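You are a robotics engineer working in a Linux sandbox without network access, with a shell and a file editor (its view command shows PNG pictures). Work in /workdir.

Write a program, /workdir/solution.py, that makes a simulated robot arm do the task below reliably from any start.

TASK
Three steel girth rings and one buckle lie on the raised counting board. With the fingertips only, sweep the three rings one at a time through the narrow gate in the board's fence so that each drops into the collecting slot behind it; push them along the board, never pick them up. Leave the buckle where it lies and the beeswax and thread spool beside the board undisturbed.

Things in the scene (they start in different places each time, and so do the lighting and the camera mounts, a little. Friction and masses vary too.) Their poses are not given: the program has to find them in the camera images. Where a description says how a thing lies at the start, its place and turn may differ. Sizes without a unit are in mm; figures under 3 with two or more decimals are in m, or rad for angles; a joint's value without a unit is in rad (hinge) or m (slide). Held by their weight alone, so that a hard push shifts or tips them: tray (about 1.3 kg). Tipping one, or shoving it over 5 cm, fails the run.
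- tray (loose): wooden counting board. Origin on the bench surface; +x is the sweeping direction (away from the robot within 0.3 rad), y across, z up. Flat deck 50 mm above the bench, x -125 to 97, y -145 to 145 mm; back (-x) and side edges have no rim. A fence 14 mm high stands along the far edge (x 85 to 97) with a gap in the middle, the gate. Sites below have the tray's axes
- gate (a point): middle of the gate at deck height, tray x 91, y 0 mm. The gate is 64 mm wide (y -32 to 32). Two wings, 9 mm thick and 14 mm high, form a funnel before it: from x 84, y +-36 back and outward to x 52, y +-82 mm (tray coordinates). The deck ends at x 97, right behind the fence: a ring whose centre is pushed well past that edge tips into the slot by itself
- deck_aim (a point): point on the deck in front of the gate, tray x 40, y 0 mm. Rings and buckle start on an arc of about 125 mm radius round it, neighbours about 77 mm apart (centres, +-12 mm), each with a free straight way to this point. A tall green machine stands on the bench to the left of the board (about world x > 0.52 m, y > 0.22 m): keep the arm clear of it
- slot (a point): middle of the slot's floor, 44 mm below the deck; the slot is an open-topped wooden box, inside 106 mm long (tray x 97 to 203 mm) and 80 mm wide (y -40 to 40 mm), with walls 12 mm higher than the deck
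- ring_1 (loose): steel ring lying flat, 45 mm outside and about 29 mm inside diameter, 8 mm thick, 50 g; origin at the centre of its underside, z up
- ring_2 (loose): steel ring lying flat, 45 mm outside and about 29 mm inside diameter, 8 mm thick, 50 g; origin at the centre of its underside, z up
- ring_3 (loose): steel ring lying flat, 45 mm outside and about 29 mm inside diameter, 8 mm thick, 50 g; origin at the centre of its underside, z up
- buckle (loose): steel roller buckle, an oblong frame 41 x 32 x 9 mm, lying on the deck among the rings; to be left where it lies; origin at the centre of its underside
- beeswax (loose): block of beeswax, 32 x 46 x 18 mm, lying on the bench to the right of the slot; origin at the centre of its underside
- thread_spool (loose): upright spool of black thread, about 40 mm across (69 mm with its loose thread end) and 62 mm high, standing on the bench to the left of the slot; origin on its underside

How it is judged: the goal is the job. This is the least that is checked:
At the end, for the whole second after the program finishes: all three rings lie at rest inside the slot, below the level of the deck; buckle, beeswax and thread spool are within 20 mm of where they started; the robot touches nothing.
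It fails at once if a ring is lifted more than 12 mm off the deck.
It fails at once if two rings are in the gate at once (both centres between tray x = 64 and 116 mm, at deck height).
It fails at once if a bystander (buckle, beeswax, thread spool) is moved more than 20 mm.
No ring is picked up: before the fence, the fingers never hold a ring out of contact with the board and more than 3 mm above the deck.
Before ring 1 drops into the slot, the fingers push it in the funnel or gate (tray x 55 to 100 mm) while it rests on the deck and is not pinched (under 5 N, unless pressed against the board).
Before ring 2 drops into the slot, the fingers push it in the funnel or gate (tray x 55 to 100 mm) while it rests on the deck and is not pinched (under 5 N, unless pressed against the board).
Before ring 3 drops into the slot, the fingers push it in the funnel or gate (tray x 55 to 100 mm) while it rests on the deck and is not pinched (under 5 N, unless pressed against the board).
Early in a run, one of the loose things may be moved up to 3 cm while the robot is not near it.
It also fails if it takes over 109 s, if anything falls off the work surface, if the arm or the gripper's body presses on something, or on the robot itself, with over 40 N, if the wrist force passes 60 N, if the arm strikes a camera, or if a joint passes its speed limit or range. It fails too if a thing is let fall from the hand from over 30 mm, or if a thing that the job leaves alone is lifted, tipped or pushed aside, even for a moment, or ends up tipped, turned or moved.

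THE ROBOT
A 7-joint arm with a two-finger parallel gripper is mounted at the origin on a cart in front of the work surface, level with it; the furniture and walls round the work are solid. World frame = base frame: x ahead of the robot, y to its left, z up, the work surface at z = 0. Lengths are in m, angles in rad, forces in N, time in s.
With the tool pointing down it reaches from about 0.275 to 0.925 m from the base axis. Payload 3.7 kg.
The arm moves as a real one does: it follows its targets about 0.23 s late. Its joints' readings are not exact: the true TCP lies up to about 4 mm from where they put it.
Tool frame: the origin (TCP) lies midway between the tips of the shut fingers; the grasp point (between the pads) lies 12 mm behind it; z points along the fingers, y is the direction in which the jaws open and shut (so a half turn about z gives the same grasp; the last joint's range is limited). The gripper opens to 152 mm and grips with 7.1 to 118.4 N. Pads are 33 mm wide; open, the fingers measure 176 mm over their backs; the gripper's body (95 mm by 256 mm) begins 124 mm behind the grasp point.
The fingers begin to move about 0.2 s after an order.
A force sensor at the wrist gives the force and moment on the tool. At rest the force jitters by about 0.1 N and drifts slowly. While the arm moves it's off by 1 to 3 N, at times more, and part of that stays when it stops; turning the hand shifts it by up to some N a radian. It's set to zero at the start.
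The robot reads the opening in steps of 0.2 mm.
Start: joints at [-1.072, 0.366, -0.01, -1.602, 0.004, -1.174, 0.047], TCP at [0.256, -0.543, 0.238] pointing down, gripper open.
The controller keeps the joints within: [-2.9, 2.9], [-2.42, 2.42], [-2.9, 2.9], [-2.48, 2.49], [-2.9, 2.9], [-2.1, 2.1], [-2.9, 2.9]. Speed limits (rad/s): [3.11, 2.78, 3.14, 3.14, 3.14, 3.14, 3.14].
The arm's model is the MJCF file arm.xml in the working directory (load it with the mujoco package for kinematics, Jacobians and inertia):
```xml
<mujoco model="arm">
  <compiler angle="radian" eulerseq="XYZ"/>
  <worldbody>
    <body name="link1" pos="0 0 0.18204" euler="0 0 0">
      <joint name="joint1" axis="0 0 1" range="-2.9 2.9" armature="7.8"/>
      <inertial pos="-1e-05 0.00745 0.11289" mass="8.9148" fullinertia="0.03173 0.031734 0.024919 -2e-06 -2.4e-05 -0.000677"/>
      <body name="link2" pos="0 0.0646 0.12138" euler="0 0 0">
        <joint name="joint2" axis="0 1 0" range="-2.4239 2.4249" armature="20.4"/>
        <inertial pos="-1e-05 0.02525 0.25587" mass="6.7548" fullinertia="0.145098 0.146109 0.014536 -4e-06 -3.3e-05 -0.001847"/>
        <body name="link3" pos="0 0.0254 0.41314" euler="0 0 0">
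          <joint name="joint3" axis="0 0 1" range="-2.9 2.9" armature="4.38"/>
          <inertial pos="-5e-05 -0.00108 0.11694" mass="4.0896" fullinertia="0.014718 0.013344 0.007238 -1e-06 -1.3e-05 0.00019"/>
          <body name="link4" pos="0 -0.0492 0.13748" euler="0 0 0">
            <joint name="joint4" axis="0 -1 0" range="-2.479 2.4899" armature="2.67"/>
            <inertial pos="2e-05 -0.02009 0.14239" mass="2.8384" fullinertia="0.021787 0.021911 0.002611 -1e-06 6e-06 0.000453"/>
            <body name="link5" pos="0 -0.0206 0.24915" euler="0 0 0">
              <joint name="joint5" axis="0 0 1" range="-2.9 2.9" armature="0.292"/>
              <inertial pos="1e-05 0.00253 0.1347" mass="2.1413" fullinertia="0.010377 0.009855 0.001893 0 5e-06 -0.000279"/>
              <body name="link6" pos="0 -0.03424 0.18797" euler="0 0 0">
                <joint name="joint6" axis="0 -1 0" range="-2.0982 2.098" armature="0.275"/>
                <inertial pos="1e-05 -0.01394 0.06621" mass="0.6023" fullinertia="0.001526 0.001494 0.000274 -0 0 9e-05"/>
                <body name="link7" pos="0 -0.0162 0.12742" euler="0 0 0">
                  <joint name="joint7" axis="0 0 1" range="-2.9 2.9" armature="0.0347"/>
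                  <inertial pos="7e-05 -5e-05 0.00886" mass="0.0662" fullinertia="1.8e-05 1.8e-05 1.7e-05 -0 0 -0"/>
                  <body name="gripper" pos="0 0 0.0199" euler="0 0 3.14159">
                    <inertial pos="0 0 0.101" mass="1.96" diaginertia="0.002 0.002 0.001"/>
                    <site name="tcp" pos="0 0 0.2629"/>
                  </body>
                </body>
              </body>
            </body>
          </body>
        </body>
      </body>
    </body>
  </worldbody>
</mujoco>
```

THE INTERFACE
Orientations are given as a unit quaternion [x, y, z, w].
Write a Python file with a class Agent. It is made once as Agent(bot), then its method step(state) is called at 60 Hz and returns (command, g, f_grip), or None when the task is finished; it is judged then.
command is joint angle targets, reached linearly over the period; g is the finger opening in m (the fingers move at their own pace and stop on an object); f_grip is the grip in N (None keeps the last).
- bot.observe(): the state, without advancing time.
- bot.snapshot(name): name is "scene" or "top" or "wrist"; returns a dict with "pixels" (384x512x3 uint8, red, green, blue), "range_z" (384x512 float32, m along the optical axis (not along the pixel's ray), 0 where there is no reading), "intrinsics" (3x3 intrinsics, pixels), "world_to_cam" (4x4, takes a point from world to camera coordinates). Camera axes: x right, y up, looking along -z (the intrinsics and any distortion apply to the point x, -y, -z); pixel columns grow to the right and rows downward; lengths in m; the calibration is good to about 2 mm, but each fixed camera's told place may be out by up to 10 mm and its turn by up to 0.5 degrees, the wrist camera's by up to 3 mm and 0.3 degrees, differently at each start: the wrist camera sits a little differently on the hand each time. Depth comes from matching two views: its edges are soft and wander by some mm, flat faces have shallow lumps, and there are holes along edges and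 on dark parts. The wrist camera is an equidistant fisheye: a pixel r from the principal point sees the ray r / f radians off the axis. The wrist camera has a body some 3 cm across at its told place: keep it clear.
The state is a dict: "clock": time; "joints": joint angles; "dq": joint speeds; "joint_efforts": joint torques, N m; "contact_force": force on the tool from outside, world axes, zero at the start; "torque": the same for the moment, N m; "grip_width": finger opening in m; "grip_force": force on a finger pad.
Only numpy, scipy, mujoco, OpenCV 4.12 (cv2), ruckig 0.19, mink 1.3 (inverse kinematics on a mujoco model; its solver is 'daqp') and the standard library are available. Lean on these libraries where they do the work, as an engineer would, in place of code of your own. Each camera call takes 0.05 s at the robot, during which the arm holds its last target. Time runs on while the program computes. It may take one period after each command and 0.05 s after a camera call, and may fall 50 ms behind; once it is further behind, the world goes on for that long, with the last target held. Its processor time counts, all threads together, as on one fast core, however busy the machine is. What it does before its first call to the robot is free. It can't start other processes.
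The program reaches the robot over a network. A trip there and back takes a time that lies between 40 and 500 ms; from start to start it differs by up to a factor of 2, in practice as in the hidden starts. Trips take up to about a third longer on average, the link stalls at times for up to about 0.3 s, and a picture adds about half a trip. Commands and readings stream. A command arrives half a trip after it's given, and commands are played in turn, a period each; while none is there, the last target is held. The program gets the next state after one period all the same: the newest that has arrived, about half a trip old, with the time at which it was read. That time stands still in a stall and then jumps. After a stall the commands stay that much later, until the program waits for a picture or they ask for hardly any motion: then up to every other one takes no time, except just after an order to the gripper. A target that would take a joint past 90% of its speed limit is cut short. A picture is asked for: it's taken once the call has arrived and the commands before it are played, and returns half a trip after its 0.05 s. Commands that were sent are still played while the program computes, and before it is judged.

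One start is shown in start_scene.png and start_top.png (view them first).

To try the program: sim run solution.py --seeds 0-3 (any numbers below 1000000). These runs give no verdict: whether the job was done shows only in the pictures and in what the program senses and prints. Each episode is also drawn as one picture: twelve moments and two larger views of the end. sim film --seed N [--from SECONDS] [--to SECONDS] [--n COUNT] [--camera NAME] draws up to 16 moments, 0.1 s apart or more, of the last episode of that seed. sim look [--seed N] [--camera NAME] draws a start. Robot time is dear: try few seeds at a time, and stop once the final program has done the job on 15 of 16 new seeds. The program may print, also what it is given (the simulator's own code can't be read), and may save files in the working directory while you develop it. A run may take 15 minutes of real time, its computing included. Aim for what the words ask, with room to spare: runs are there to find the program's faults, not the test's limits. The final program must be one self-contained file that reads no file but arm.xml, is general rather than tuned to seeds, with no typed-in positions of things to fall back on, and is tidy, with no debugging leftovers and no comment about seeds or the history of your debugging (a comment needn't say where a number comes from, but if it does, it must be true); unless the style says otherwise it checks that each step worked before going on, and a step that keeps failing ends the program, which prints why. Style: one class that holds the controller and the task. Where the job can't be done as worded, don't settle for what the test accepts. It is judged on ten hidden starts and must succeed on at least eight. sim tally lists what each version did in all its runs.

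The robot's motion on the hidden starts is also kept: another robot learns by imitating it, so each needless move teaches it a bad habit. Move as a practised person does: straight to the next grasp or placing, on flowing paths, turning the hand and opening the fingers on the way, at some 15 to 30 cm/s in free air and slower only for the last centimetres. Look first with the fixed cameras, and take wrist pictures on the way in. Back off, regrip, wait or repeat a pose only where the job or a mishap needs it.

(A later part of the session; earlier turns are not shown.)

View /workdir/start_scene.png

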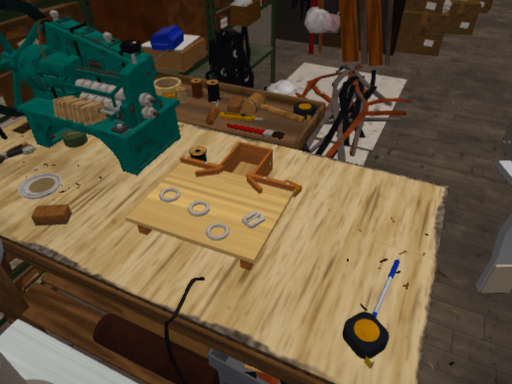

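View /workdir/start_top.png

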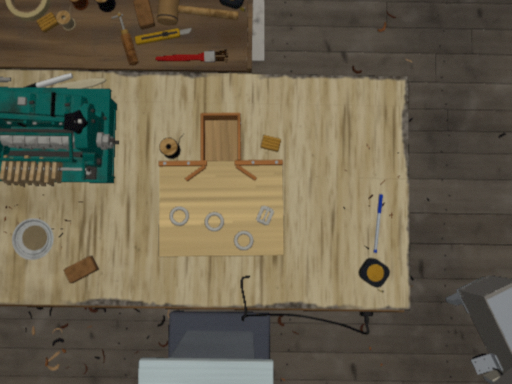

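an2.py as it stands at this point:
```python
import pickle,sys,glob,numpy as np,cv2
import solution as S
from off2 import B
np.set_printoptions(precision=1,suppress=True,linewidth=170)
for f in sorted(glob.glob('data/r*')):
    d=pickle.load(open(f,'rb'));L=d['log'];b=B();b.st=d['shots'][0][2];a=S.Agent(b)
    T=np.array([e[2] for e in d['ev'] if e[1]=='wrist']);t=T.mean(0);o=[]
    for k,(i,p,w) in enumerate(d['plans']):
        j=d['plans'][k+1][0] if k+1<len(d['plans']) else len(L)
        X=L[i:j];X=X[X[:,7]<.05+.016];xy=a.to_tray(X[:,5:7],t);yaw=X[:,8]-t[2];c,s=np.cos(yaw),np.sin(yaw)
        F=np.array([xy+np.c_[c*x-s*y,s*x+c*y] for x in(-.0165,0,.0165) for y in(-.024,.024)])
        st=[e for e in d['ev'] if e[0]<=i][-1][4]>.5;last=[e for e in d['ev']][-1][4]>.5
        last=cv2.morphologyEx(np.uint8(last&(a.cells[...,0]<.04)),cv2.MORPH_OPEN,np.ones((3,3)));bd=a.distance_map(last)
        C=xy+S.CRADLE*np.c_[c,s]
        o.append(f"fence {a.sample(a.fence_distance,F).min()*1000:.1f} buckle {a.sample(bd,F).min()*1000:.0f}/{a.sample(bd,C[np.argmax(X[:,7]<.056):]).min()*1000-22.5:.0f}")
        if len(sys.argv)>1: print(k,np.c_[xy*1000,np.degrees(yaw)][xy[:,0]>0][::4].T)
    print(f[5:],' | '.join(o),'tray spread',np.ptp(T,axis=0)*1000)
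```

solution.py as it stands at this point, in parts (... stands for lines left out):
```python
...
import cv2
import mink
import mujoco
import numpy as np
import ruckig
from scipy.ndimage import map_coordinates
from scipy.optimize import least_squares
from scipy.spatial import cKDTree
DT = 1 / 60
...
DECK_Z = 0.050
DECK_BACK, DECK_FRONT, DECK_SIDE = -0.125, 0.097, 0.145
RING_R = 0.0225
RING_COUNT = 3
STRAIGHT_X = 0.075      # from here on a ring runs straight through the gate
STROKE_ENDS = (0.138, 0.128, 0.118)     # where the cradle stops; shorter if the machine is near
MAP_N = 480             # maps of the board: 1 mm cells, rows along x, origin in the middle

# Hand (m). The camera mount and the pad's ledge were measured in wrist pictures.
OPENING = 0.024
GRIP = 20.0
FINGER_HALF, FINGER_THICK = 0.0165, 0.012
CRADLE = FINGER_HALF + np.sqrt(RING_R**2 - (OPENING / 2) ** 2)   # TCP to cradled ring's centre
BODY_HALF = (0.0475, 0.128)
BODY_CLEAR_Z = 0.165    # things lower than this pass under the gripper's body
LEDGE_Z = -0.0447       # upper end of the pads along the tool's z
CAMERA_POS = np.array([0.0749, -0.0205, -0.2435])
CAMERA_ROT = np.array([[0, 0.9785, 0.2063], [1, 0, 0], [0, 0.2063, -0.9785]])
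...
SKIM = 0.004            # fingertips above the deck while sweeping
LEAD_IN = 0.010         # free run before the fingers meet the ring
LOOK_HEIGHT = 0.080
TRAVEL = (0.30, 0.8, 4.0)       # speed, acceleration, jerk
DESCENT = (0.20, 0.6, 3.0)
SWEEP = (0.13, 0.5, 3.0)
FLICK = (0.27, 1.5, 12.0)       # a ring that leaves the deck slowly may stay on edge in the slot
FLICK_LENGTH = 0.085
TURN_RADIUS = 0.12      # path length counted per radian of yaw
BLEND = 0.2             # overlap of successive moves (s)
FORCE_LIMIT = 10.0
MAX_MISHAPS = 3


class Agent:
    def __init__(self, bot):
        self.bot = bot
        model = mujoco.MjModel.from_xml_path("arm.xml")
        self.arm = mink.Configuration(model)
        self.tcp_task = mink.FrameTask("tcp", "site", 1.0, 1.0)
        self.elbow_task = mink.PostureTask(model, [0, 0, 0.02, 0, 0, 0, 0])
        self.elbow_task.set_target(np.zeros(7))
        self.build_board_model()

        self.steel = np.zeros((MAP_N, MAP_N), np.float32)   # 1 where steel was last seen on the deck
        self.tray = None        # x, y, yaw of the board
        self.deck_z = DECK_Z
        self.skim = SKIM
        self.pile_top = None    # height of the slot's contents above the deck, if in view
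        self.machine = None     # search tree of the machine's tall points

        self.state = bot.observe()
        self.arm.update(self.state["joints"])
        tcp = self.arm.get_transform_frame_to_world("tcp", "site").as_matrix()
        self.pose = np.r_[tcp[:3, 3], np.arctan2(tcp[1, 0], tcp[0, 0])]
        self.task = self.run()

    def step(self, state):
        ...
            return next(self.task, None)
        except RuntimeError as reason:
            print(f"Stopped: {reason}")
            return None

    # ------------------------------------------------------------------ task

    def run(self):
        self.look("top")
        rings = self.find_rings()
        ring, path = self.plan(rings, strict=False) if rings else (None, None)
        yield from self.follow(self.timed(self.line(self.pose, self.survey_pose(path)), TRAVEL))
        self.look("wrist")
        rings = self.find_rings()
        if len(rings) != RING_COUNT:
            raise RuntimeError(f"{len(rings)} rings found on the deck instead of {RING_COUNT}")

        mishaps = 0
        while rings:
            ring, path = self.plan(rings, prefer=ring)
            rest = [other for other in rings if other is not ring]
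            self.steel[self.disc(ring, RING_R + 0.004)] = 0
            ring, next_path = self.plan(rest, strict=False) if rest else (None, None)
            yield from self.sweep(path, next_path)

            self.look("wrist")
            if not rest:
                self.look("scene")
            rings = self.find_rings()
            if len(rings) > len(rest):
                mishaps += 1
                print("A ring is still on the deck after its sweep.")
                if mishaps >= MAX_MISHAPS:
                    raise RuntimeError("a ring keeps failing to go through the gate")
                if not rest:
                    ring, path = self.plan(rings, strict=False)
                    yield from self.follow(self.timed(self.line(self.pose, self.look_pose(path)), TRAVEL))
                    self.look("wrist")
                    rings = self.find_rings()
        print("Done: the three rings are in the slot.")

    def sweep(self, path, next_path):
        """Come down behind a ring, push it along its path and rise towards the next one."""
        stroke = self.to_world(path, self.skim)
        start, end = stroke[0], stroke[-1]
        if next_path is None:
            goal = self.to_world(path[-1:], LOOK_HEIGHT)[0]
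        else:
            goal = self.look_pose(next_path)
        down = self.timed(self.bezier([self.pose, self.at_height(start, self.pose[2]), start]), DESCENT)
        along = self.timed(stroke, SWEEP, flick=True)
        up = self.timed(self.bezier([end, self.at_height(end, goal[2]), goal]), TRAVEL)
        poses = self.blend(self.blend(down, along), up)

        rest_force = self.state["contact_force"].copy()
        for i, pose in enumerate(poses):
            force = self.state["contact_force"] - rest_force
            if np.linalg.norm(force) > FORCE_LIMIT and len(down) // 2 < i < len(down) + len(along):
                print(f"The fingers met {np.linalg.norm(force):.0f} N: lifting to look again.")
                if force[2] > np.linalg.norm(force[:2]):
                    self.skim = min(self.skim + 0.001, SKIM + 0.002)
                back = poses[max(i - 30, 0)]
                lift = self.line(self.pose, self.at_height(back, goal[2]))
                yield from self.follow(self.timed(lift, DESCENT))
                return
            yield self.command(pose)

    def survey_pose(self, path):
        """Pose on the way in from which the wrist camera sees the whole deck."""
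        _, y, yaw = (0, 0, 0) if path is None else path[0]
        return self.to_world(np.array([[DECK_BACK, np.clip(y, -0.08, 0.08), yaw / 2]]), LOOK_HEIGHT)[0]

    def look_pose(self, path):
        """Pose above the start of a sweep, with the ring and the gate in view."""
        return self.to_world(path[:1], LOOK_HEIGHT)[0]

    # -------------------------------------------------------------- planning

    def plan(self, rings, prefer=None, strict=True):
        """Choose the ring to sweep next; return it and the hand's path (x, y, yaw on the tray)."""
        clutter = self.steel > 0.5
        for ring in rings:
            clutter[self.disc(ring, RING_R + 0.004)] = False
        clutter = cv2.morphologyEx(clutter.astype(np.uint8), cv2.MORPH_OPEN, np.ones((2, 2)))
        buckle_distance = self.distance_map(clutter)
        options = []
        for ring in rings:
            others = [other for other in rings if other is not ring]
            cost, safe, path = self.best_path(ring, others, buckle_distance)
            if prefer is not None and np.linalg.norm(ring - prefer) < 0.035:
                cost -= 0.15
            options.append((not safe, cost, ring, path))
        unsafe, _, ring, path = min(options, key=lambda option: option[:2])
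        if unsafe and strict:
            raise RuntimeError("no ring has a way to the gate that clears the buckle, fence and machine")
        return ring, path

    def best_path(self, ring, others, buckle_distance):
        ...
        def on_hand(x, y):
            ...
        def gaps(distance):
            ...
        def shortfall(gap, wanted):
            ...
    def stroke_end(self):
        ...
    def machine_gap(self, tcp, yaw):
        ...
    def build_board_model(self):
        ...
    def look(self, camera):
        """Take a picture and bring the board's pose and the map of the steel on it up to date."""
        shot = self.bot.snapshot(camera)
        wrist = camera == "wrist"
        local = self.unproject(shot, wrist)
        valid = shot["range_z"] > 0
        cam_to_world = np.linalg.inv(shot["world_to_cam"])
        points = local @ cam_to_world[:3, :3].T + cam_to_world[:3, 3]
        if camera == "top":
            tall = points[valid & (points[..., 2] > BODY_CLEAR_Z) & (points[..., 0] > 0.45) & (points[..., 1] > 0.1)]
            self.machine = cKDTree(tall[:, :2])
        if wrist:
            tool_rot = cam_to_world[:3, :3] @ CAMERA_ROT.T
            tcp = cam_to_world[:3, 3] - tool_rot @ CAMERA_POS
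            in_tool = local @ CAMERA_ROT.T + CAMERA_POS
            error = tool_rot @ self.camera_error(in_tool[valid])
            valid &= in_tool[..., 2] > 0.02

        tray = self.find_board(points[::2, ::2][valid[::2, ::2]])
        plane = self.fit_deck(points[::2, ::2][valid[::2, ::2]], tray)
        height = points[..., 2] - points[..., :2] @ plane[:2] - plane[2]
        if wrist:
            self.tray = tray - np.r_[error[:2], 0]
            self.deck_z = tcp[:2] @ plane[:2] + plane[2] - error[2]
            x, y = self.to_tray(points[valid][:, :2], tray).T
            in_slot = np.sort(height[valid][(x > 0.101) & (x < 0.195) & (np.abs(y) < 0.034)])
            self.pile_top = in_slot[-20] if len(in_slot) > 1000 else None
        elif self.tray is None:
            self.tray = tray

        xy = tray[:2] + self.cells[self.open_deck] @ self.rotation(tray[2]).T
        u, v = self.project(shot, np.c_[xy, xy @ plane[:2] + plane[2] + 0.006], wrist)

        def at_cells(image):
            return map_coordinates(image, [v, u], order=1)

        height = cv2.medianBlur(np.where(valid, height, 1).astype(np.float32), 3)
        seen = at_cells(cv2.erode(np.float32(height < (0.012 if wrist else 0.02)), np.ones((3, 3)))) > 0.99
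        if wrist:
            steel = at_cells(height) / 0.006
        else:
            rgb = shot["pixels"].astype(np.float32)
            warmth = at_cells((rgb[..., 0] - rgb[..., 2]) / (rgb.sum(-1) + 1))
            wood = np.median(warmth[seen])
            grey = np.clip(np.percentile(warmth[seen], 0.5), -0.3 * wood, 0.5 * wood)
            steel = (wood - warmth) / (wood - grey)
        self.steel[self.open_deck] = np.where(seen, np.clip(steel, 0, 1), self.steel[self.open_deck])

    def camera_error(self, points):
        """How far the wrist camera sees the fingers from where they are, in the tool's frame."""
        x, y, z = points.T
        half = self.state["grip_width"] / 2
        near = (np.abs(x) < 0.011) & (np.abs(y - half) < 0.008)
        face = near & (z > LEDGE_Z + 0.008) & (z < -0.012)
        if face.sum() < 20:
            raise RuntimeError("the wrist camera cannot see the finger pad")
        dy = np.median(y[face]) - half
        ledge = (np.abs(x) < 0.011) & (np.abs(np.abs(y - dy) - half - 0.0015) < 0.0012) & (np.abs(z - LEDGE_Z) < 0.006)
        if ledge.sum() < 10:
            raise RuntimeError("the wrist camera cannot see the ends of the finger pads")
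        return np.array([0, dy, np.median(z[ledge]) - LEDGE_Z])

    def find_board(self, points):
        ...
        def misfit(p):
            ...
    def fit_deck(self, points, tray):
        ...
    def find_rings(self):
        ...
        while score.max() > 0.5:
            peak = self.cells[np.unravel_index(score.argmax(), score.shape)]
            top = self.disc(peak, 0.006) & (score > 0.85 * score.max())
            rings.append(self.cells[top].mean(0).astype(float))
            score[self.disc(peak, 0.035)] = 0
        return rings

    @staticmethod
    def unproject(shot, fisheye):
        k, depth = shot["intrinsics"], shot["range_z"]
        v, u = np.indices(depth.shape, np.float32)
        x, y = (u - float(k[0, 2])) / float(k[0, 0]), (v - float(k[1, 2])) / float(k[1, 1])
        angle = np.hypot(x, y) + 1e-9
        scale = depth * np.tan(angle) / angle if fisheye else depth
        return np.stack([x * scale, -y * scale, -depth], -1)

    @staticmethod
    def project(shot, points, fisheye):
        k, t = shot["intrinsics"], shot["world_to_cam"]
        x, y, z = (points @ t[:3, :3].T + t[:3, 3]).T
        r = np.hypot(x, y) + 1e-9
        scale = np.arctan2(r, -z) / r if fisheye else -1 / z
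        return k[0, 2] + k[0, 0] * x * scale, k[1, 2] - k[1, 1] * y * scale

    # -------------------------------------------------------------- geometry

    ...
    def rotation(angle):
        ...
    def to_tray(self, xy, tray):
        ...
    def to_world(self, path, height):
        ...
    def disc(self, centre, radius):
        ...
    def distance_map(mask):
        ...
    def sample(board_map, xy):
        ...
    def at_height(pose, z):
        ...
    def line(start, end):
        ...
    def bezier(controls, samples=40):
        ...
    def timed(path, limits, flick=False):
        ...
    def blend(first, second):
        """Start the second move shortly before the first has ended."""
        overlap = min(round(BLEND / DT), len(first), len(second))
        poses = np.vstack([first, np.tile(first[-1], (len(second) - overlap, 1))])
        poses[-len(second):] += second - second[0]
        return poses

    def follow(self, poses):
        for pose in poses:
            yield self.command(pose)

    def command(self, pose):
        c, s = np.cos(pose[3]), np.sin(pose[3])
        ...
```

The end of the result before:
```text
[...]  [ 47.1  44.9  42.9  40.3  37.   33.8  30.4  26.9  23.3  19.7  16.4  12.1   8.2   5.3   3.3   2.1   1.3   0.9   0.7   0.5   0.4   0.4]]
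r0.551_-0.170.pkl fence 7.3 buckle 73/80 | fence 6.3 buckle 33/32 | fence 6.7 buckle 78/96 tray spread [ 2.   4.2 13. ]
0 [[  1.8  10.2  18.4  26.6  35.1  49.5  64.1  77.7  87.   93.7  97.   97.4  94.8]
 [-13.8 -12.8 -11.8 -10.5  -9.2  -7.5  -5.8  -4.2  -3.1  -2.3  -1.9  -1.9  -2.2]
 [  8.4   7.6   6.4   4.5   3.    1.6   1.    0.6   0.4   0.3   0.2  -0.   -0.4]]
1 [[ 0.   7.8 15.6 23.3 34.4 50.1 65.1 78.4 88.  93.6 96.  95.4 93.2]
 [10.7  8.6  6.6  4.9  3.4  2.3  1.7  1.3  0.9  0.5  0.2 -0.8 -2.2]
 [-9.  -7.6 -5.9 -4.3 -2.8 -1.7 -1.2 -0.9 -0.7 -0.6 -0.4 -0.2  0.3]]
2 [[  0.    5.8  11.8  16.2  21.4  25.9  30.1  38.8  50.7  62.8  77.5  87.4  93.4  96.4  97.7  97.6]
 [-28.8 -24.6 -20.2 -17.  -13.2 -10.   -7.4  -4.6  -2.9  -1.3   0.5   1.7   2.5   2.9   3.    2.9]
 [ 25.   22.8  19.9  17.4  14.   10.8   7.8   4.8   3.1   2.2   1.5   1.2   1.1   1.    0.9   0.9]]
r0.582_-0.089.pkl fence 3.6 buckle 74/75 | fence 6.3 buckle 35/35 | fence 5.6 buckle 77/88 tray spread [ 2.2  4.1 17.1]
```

```bash
cd /workdir; python - <<'E'
s=open('solution.py').read()
def R(a,b):
    global s
    assert a in s,a
    s=s.replace(a,b)
R('OPENING = 0.024','OPENING = 0.020')
R('''            valid &= in_tool[..., 2] > 0.02
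''','''            hand = cv2.medianBlur(np.uint8(in_tool[..., 2] < 0.02), 3)
            valid &= cv2.dilate(hand, np.ones((5, 5))) == 0
''')
R('''            self.tray = tray - np.r_[error[:2], 0]
''','''            self.update_tray(tray - np.r_[error[:2], 0])
''')
R('''    def camera_error(self, points):''','''    def update_tray(self, sighting):
        """Average the wrist camera's sightings of the board for as long as it has not moved."""
        if np.any(np.abs(sighting - self.tray) > [0.005, 0.005, 0.02]):
            self.sightings = []
        self.sightings.append(sighting)
        self.tray = np.mean(self.sightings, axis=0)

    def camera_error(self, points):''')
R('''        self.deck_z = DECK_Z
''','''        self.sightings = []
        self.deck_z = DECK_Z
''')
a=s.index("    def run(self):");b=s.index("    def survey_pose")
s=s[:a]+'''    def run(self):
        self.look("top")
        rings = self.find_rings()
        ring, path = self.plan(rings, strict=False)
        yield from self.travel(self.survey_pose(path))
        rings = yield from self.inspect()
        if len(rings) != RING_COUNT:
            raise RuntimeError(f"{len(rings)} rings found on the deck instead of {RING_COUNT}")

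        while rings:
            ring, path = self.plan(rings, prefer=ring)
            rest = [other for other in rings if other is not ring]
            self.steel[self.disc(ring, RING_R + 0.004)] = 0
            ring, next_path = self.plan(rest, strict=False)
            yield from self.sweep(path, self.look_pose(next_path))
            rings = yield from self.inspect(whole_deck=not rest)
            if len(rings) > len(rest):
                self.mishap("a ring is still on the deck after its sweep")
                ring, path = self.plan(rings, strict=False)
                yield from self.travel(self.look_pose(path))
                rings = yield from self.inspect()

        yield from self.check_slot()
        print("Done: the deck is clear of rings and the slot's contents lie below it.")

    def check_slot(self):
        """Brush over any ring that has stayed on edge and stands out of the slot."""
        if self.pile_top is None:
            yield from self.travel(self.look_pose(None))
            yield from self.inspect()
        while self.pile_top is None or self.pile_top > 0:
            self.mishap("a ring stands out of the slot")
            self.skim = SKIM - 0.002
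            brush = np.array([[DECK_FRONT - 0.04, 0, 0], [self.stroke_end() - CRADLE, 0, 0]])
            yield from self.sweep(brush, self.look_pose(None))
            yield from self.inspect()

    def mishap(self, what):
        self.mishaps += 1
        if self.mishaps > MAX_MISHAPS:
            raise RuntimeError(f"{what}, and {MAX_MISHAPS} retries are used up")
        print(f"Trying again: {what}.")

    def inspect(self, whole_deck=False):
        """Look with the wrist camera, and if asked also behind the hand; return the rings on the deck."""
        yield from self.follow([self.pose] * round(SETTLE / DT))
        self.look("wrist")
        if whole_deck:
            self.look("scene")
        return self.find_rings()

    def sweep(self, path, goal):
        """Come down at the start of a path, push along it and rise to the goal, in one movement."""
        stroke = self.to_world(path, self.skim)
        start, end = stroke[0], stroke[-1]
        down = self.timed(self.bezier([self.pose, self.at_height(start, self.pose[2]), start]), DESCENT)
        along = self.timed(stroke, SWEEP, flick=True)
        up = self.timed(self.bezier([end, self.at_height(end, goal[2]), goal]), TRAVEL)
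        poses = self.blend(self.blend(down, along), up)

        rest_force = self.state["contact_force"].copy()
        for i, pose in enumerate(poses):
            force = self.state["contact_force"] - rest_force
            if np.linalg.norm(force) > FORCE_LIMIT and i < len(down) + len(along):
                self.mishap(f"the fingers met {np.linalg.norm(force):.0f} N")
                if force[2] > np.linalg.norm(force[:2]):
                    self.skim = min(self.skim + 0.001, SKIM + 0.002)
                behind = poses[max(i - 30, 0)]
                lift = [self.pose, self.at_height(self.pose, goal[2]), self.at_height(behind, goal[2])]
                yield from self.follow(self.timed(self.bezier(lift), DESCENT))
                yield from self.travel(self.look_pose(path))
                return
            yield self.command(pose)

'''+s[b:]
R('''        """Pose above the start of a sweep, with the ring and the gate in view."""
        return self.to_world(path[:1], LOOK_HEIGHT)[0]
''','''        """Pose above the start of a sweep or, without one, above the gate with the slot in view."""
        spot = np.array([[STRAIGHT_X, 0, 0]]) if path is None else path[:1]
        return self.to_world(spot, LOOK_HEIGHT)[0]
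''')
R('''        clutter = self.steel > 0.5
''','''        if not rings:
            return None, None
        clutter = self.steel > 0.5
''')
R('''    @staticmethod
    def line(start, end):
        return np.array([start, end])

''','')
R('''    def follow(self, poses):''','''    def travel(self, goal):
        yield from self.follow(self.timed(np.array([self.pose, goal]), TRAVEL))

    def follow(self, poses):''')
R('''FORCE_LIMIT =''','''SETTLE = 0.1            # lets the arm catch up before a wrist picture (s)
FORCE_LIMIT =''')
R('''        self.skim = SKIM
''','''        self.skim = SKIM
        self.mishaps = 0
''')
open('solution.py','w').write(s)
E
sed -i "s/R\[2\],R\[5\]\])/R[2],R[5],s.arm.q,st['joints']])/" wrap.txt; sed -i 's/(-.024,.024)/(-.022,.022)/' an2.py
mv data/r* old/ && cat solution.py wrap.txt > dev.py && sim run dev.py --seeds 10,11,16,31 && python an.py && python an2.py
```

View /workdir/pics/a.png

```text
seed 10: ran (17.12 s, 0.28 s of it while the program computed)
  peaks (forces smoothed over 0.04 s; joint_speed as a share of its limit): {'wrist_N': 3.18, 'joint_speed': 0.46}
  printed:
    0.00 top [ 0.5372 -0.2347 -0.2137] 0.05 None [[-0.039, -0.099], [0.033, -0.007], [-0.088, -0.044]]
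    2.29 wrist [ 0.537  -0.2424 -0.2145] 0.0493 None [[-0.086, -0.043], [-0.037, -0.097], [0.034, -0.006]]
    6.36 wrist [ 0.5369 -0.2426 -0.2128] 0.0495 None [[-0.037, -0.097], [-0.087, -0.043]]
    10.97 wrist [ 0.537  -0.243  -0.2132] 0.0494 -0.0204 [[-0.038, -0.097]]
    15.13 wrist [ 0.5372 -0.2425 -0.2144] 0.0498 -0.0193 []
    15.13 scene [ 0.5372 -0.2425 -0.2144] 0.0498 -0.0193 []
    Done: the deck is clear of rings and the slot's contents lie below it.
    data/r0.537_-0.235.pkl
seed 11: ran (19.7 s, 0.29 s of it while the program computed)
  peaks (forces smoothed over 0.04 s; joint_speed as a share of its limit): {'wrist_N': 3.3, 'joint_speed': 0.35}
  printed:
    0.00 top [ 0.5505 -0.0079 -0.2789] 0.05 None [[-0.078, -0.042], [-0.082, 0.04], [-0.007, 0.007]]
    3.27 wrist [ 0.5613 -0.0077 -0.2954] 0.0504 None [[-0.006, 0.007], [-0.08, 0.04], [-0.076, -0.043]]
    9.05 wrist [ 0.5616 -0.0097 -0.2885] 0.0503 None [[-0.08, 0.042], [-0.077, -0.04]]
    13.63 wrist [ 0.5615 -0.0094 -0.2911] 0.0504 None [[-0.081, 0.04]]
    17.58 wrist [ 0.5619 -0.0093 -0.2914] 0.05 -0.0252 []
    17.58 scene [ 0.5619 -0.0093 -0.2914] 0.05 -0.0252 []
    Done: the deck is clear of rings and the slot's contents lie below it.
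    data/r0.551_-0.008.pkl
seed 16: ran (18.91 s, 0.54 s of it while the program computed)
  peaks (forces smoothed over 0.04 s; joint_speed as a share of its limit): {'wrist_N': 3.56, 'joint_speed': 0.57}
  printed:
    0.00 top [ 0.5481 -0.2285 -0.0856] 0.05 None [[-0.087, 0.103], [-0.005, -0.102], [-0.006, -0.002]]
    2.50 wrist [ 0.5544 -0.223  -0.1098] 0.0504 None [[-0.004, -0.003], [-0.002, -0.102], [-0.086, 0.1]]
    7.42 wrist [ 0.5551 -0.2243 -0.1014] 0.0502 -0.0279 [[-0.003, -0.101], [-0.084, 0.103]]
    12.45 wrist [ 0.5548 -0.2229 -0.1026] 0.0503 None [[-0.085, 0.1]]
    16.85 wrist [ 0.5551 -0.2227 -0.1017] 0.0503 -0.0202 []
    16.85 scene [ 0.5551 -0.2227 -0.1017] 0.0503 -0.0202 []
    Done: the deck is clear of rings and the slot's contents lie below it.
    data/r0.548_-0.228.pkl
seed 31: ran (18.07 s, 0.41 s of it while the program computed)
  peaks (forces smoothed over 0.04 s; joint_speed as a share of its limit): {'wrist_N': 3.12, 'joint_speed': 0.55}
  printed:
    0.00 top [ 0.5903 -0.1441 -0.0187] 0.05 None [[-0.091, 0.076], [-0.042, -0.02], [-0.003, 0.109]]
    2.54 wrist [ 0.5839 -0.1516 -0.0241] 0.0496 None [[-0.04, -0.019], [-0.089, 0.077], [-0.001, 0.109]]
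    6.72 wrist [ 0.5822 -0.1509 -0.0299] 0.0501 -0.0277 [[-0.089, 0.074], [-0.001, 0.108]]
    11.75 wrist [ 0.5821 -0.1507 -0.0318] 0.0499 None [[-0.089, 0.074]]
    16.04 wrist [ 0.5826 -0.1504 -0.0308] 0.0499 -0.0161 []
    16.04 scene [ 0.5826 -0.1504 -0.0308] 0.0499 -0.0161 []
    Done: the deck is clear of rings and the slot's contents lie below it.
    data/r0.590_-0.144.pkl
seed 10 drawn, picture: /workdir/pics/film_18_10.png
seed 11 drawn, picture: /workdir/pics/film_18_11.png
seed 16 drawn, picture: /workdir/pics/film_18_16.png
seed 31 drawn, picture: /workdir/pics/film_18_31.png
4 run
r0.537_-0.235.pkl z[-0.0,1.8] lat 2.4 yaw 3 y0 7 short 4 | z[-1.0,1.1] lat 2.4 yaw 3 y0 15 short 5 | z[-1.8,0.6] lat 3.7 yaw 4 y0 52 short 5
r0.548_-0.228.pkl z[0.2,1.5] lat 7.1 yaw 4 y0 -30 short 4 | z[-3.6,0.1] lat 4.3 yaw 4 y0 68 short 8 | z[-0.9,1.2] lat 4.2 yaw 4 y0 -38 short 6
r0.551_-0.008.pkl z[-3.7,2.7] lat 8.0 yaw 4 y0 -68 short 5 | z[-0.5,0.7] lat 3.1 yaw 3 y0 15 short 5 | z[-0.9,1.0] lat 2.3 yaw 3 y0 -15 short 4
r0.590_-0.144.pkl z[-0.8,0.6] lat 1.6 yaw 2 y0 15 short 5 | z[-1.6,1.2] lat 3.6 yaw 5 y0 -68 short 8 | z[-0.8,1.0] lat 2.7 yaw 3 y0 -30 short 6
r0.537_-0.235.pkl fence 9.7 buckle 36/70 | fence 9.6 buckle 37/37 | fence 10.0 buckle 70/78 tray spread [0.3 0.7 1.6]
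r0.548_-0.228.pkl fence 7.6 buckle 19/39 | fence 8.3 buckle 46/51 | fence 3.7 buckle 55/58 tray spread [0.7 1.5 8.4]
r0.551_-0.008.pkl fence 9.0 buckle 32/49 | fence 9.1 buckle 30/30 | fence 9.1 buckle 66/72 tray spread [0.5 2.  6.9]
r0.590_-0.144.pkl fence 6.0 buckle 37/38 | fence 5.5 buckle 79/97 | fence 4.4 buckle 74/82 tray spread [1.8 1.2 7.7]
```

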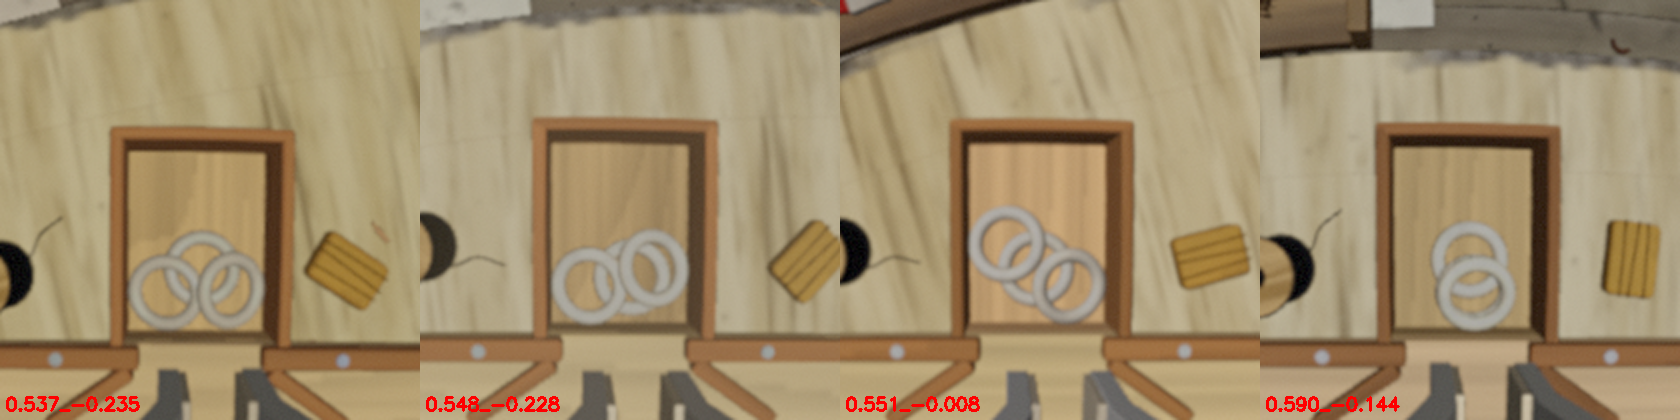

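```bash
cd /workdir; cat > j.py <<'E'
import pickle,numpy as np,cv2,glob
np.set_printoptions(precision=1,suppress=True,linewidth=190)
def plot(Ys,h=200,w=1800,sc=1):
    im=np.full((h,w,3),255,'u1');cv2.line(im,(0,h//2),(w,h//2),(0,0,0))
    for Y,c in zip(Ys,[(255,0,0),(0,0,255),(0,160,0)]):
        cv2.polylines(im,[np.int32(np.c_[np.linspace(0,w,len(Y)),h/2-np.clip(Y*sc,-1,1)*h/2])],False,c)
    return im
d=pickle.load(open('data/r0.551_-0.008.pkl','rb'));L=d['log'];P=d['plans']
rows=[]
for i,j in [(P[0][0],P[1][0])]:
    X=L[i+1:j];C=X[:,14:21];Q=X[:,21:28];t=X[:,0]
    # delay from joint 7
    tc=t[0]+np.arange(len(X))/60
    for k in (0,1,3,5,6):
        ds=np.arange(.2,.7,.005);e=[np.abs(np.interp(t-D,tc,C[:,k])-Q[:,k]).mean() for D in ds];print(k,ds[np.argmin(e)]*1000)
    D=ds[np.argmin(e)]
    for k in (0,1,3,5):
        c=np.interp(t-D,tc,C[:,k]);rows.append(plot([np.gradient(np.interp(tc-D,tc,C[:,k]))*60/.4,(c-Q[:,k])/.02,np.gradient(np.interp(tc,t,Q[:,k]))*60/.4],h=260))
    rows.append(plot([(X[:,7]-P[0][2][0,2])/.01]))
cv2.imwrite('pics/a.png',np.vstack(rows))
E
python j.py
```

View /workdir/pics/a.png

View /workdir/pics/film_18_11.png

```text
0 460.0000000000002
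1 460.0000000000002
3 465.0000000000002
5 485.0000000000003
6 455.0000000000002
```

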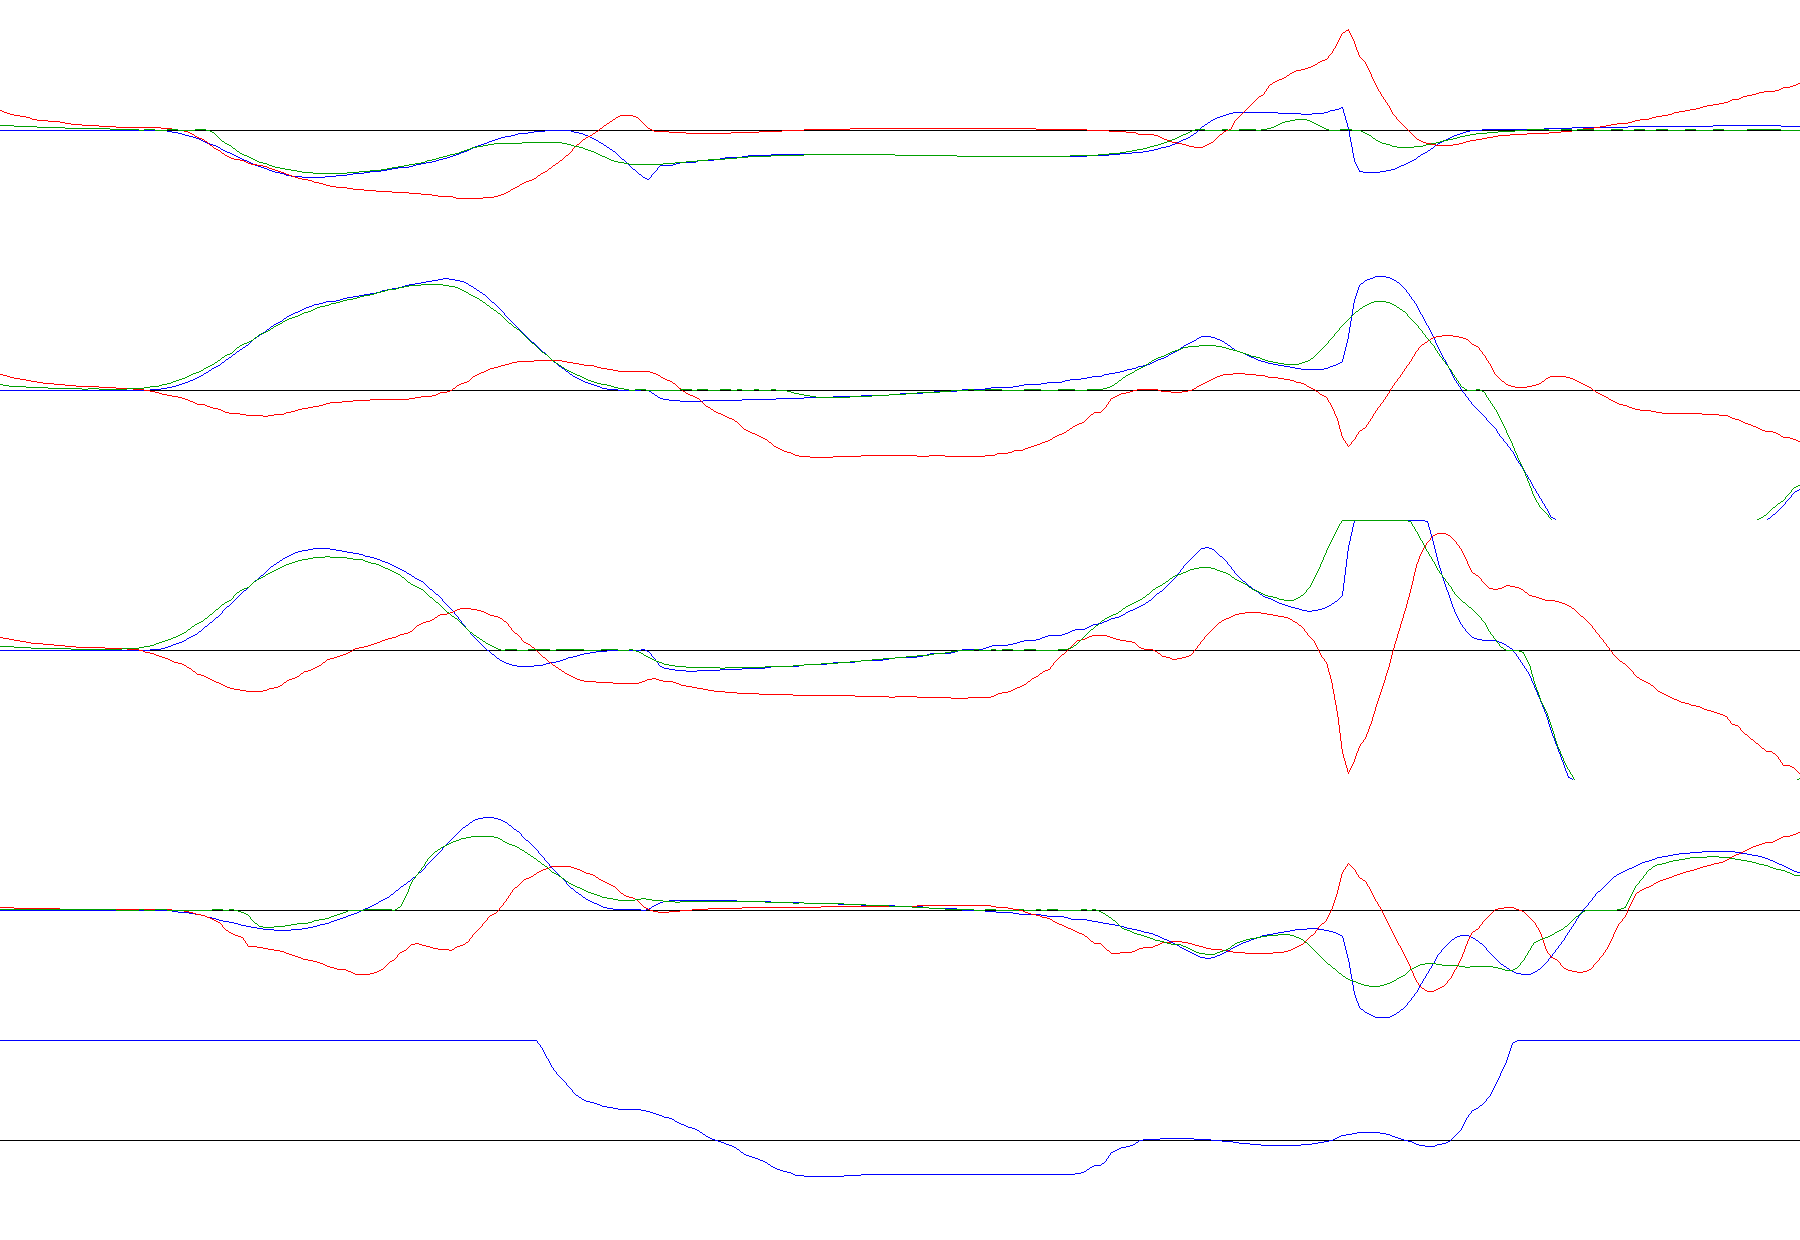

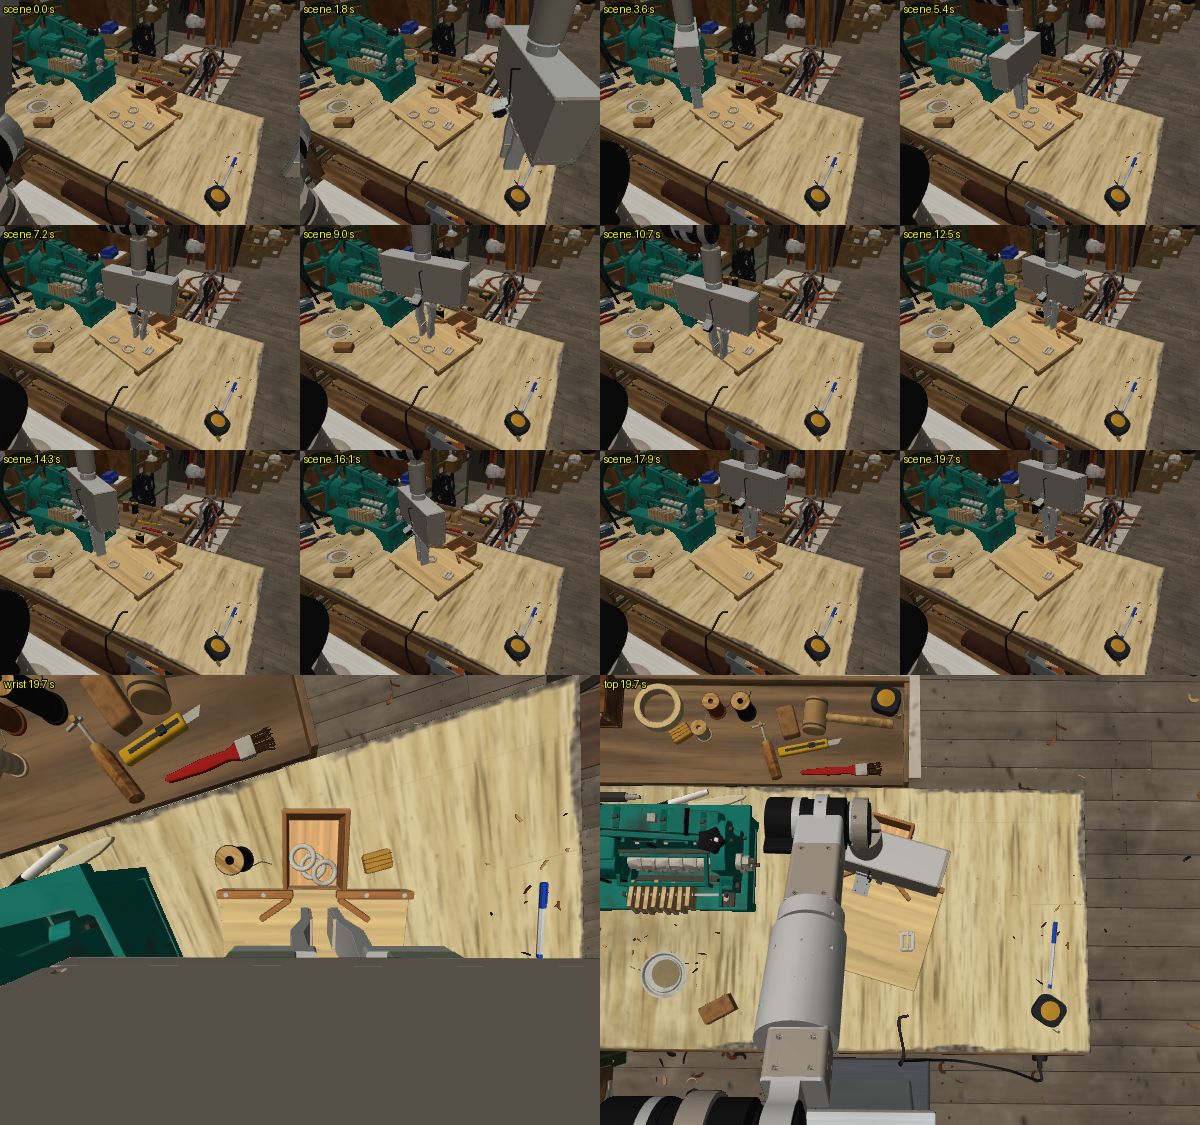

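```bash
cd /workdir; cat > j2.py <<'E'
import pickle,numpy as np,cv2,glob,sys
from scipy.signal import lfilter
from scipy.optimize import least_squares
exec(open('j.py').read().split("d=pickle")[0])
def filt(C,tau,n=2):
    a=np.exp(-1/60/tau);Y=C-C[0]
    for _ in range(n):Y=lfilter([1-a],[1,-a],Y,axis=0)
    return Y+C[0]
segs=[]
for f in sorted(glob.glob('data/r*')):
    d=pickle.load(open(f,'rb'));L=d['log'];b=[0]+[p[0] for p in d['plans']]+[len(L)]
    for i,j in zip(b,b[1:]):
        X=L[i+1:j-1];C=X[:,14:21];Q=X[:,21:28];t=X[:,0];tc=t[0]+np.arange(len(X))/60
        r=least_squares(lambda p:np.interp(t-p[0],tc,filt(C[:,6],p[1]))-Q[:,6],[.3,.06],loss='soft_l1',f_scale=.001)
        print(f,r.x*1000,np.abs(r.fun).max()*1000,np.median(np.abs(r.fun))*1000,'clock drift',np.ptp(t-tc)*1000)
        F=filt(C,r.x[1]);R=np.column_stack([np.interp(t-r.x[0],tc,F[:,k]) for k in range(7)])
        V=np.column_stack([np.interp(t-r.x[0],tc,np.gradient(F[:,k])*60) for k in range(7)])
        segs.append((f,t,R,V,Q))
pickle.dump(segs,open('segs.pkl','wb'))
rows=[]
for f in sorted(set(s[0] for s in segs))[1:3]:
    S=[s for s in segs if s[0]==f];R,V,Q=(np.vstack([s[k] for s in S]) for k in(2,3,4))
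    for k in(0,1,3,5): rows.append(plot([np.tanh(V[:,k]/.15),(R-Q)[:,k]/.02],h=190,w=1900))
cv2.imwrite('pics/a.png',np.vstack(rows))
E
python j2.py
```

View /workdir/pics/a.png

```text
data/r0.537_-0.235.pkl [167.4 176. ] 11.260863355710727 2.361886172408647 clock drift 133.40000000000052
data/r0.537_-0.235.pkl [226.8 117.9] 34.80465230288971 1.5016179016386633 clock drift 125.00000000000088
data/r0.537_-0.235.pkl [239.1  91.5] 4.698057013603374 0.44355159149672696 clock drift 16.733333333336375
data/r0.537_-0.235.pkl [345.9  95. ] 44.9547432427928 0.9104070075702381 clock drift 141.7333333333346
data/r0.548_-0.228.pkl [247.5 110.2] 3.733320855974304 0.7251617315500065 clock drift 16.73333333333349
data/r0.548_-0.228.pkl [270.2  92.6] 3.5399105206568304 0.8012593435192672 clock drift 16.73333333333371
data/r0.548_-0.228.pkl [268.2  93.2] 6.544214302467655 0.42271852804209864 clock drift 16.7333333333346
data/r0.548_-0.228.pkl [268.8  92.1] 3.2144508866001065 0.1851358260627975 clock drift 16.7333333333346
data/r0.551_-0.008.pkl [281.7  94.6] 3.7723035454116234 0.13238374543361742 clock drift 16.73333333333371
data/r0.551_-0.008.pkl [286.7  93.1] 3.34905644239214 0.562830644648793 clock drift 16.7333333333346
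data/r0.551_-0.008.pkl [277.3  93.8] 3.6969074625268217 1.0610032058122105 clock drift 16.733333333336375
data/r0.551_-0.008.pkl [277.4  91.7] 3.5089198826421253 0.1588825648587422 clock drift 16.7333333333346
data/r0.590_-0.144.pkl [214.6  99.6] 3.728802584377813 0.15980004219122088 clock drift 8.400000000000407
data/r0.590_-0.144.pkl [218.6  92.5] 3.465039907053713 0.17391077997297444 clock drift 8.400000000000851
data/r0.590_-0.144.pkl [441.2  93.5] 109.44917610471272 2.275222876535218 clock drift 225.00000000000142
data/r0.590_-0.144.pkl [318.1  92.3] 6.898501418673764 0.18015798794146498 clock drift 116.73333333333424
```

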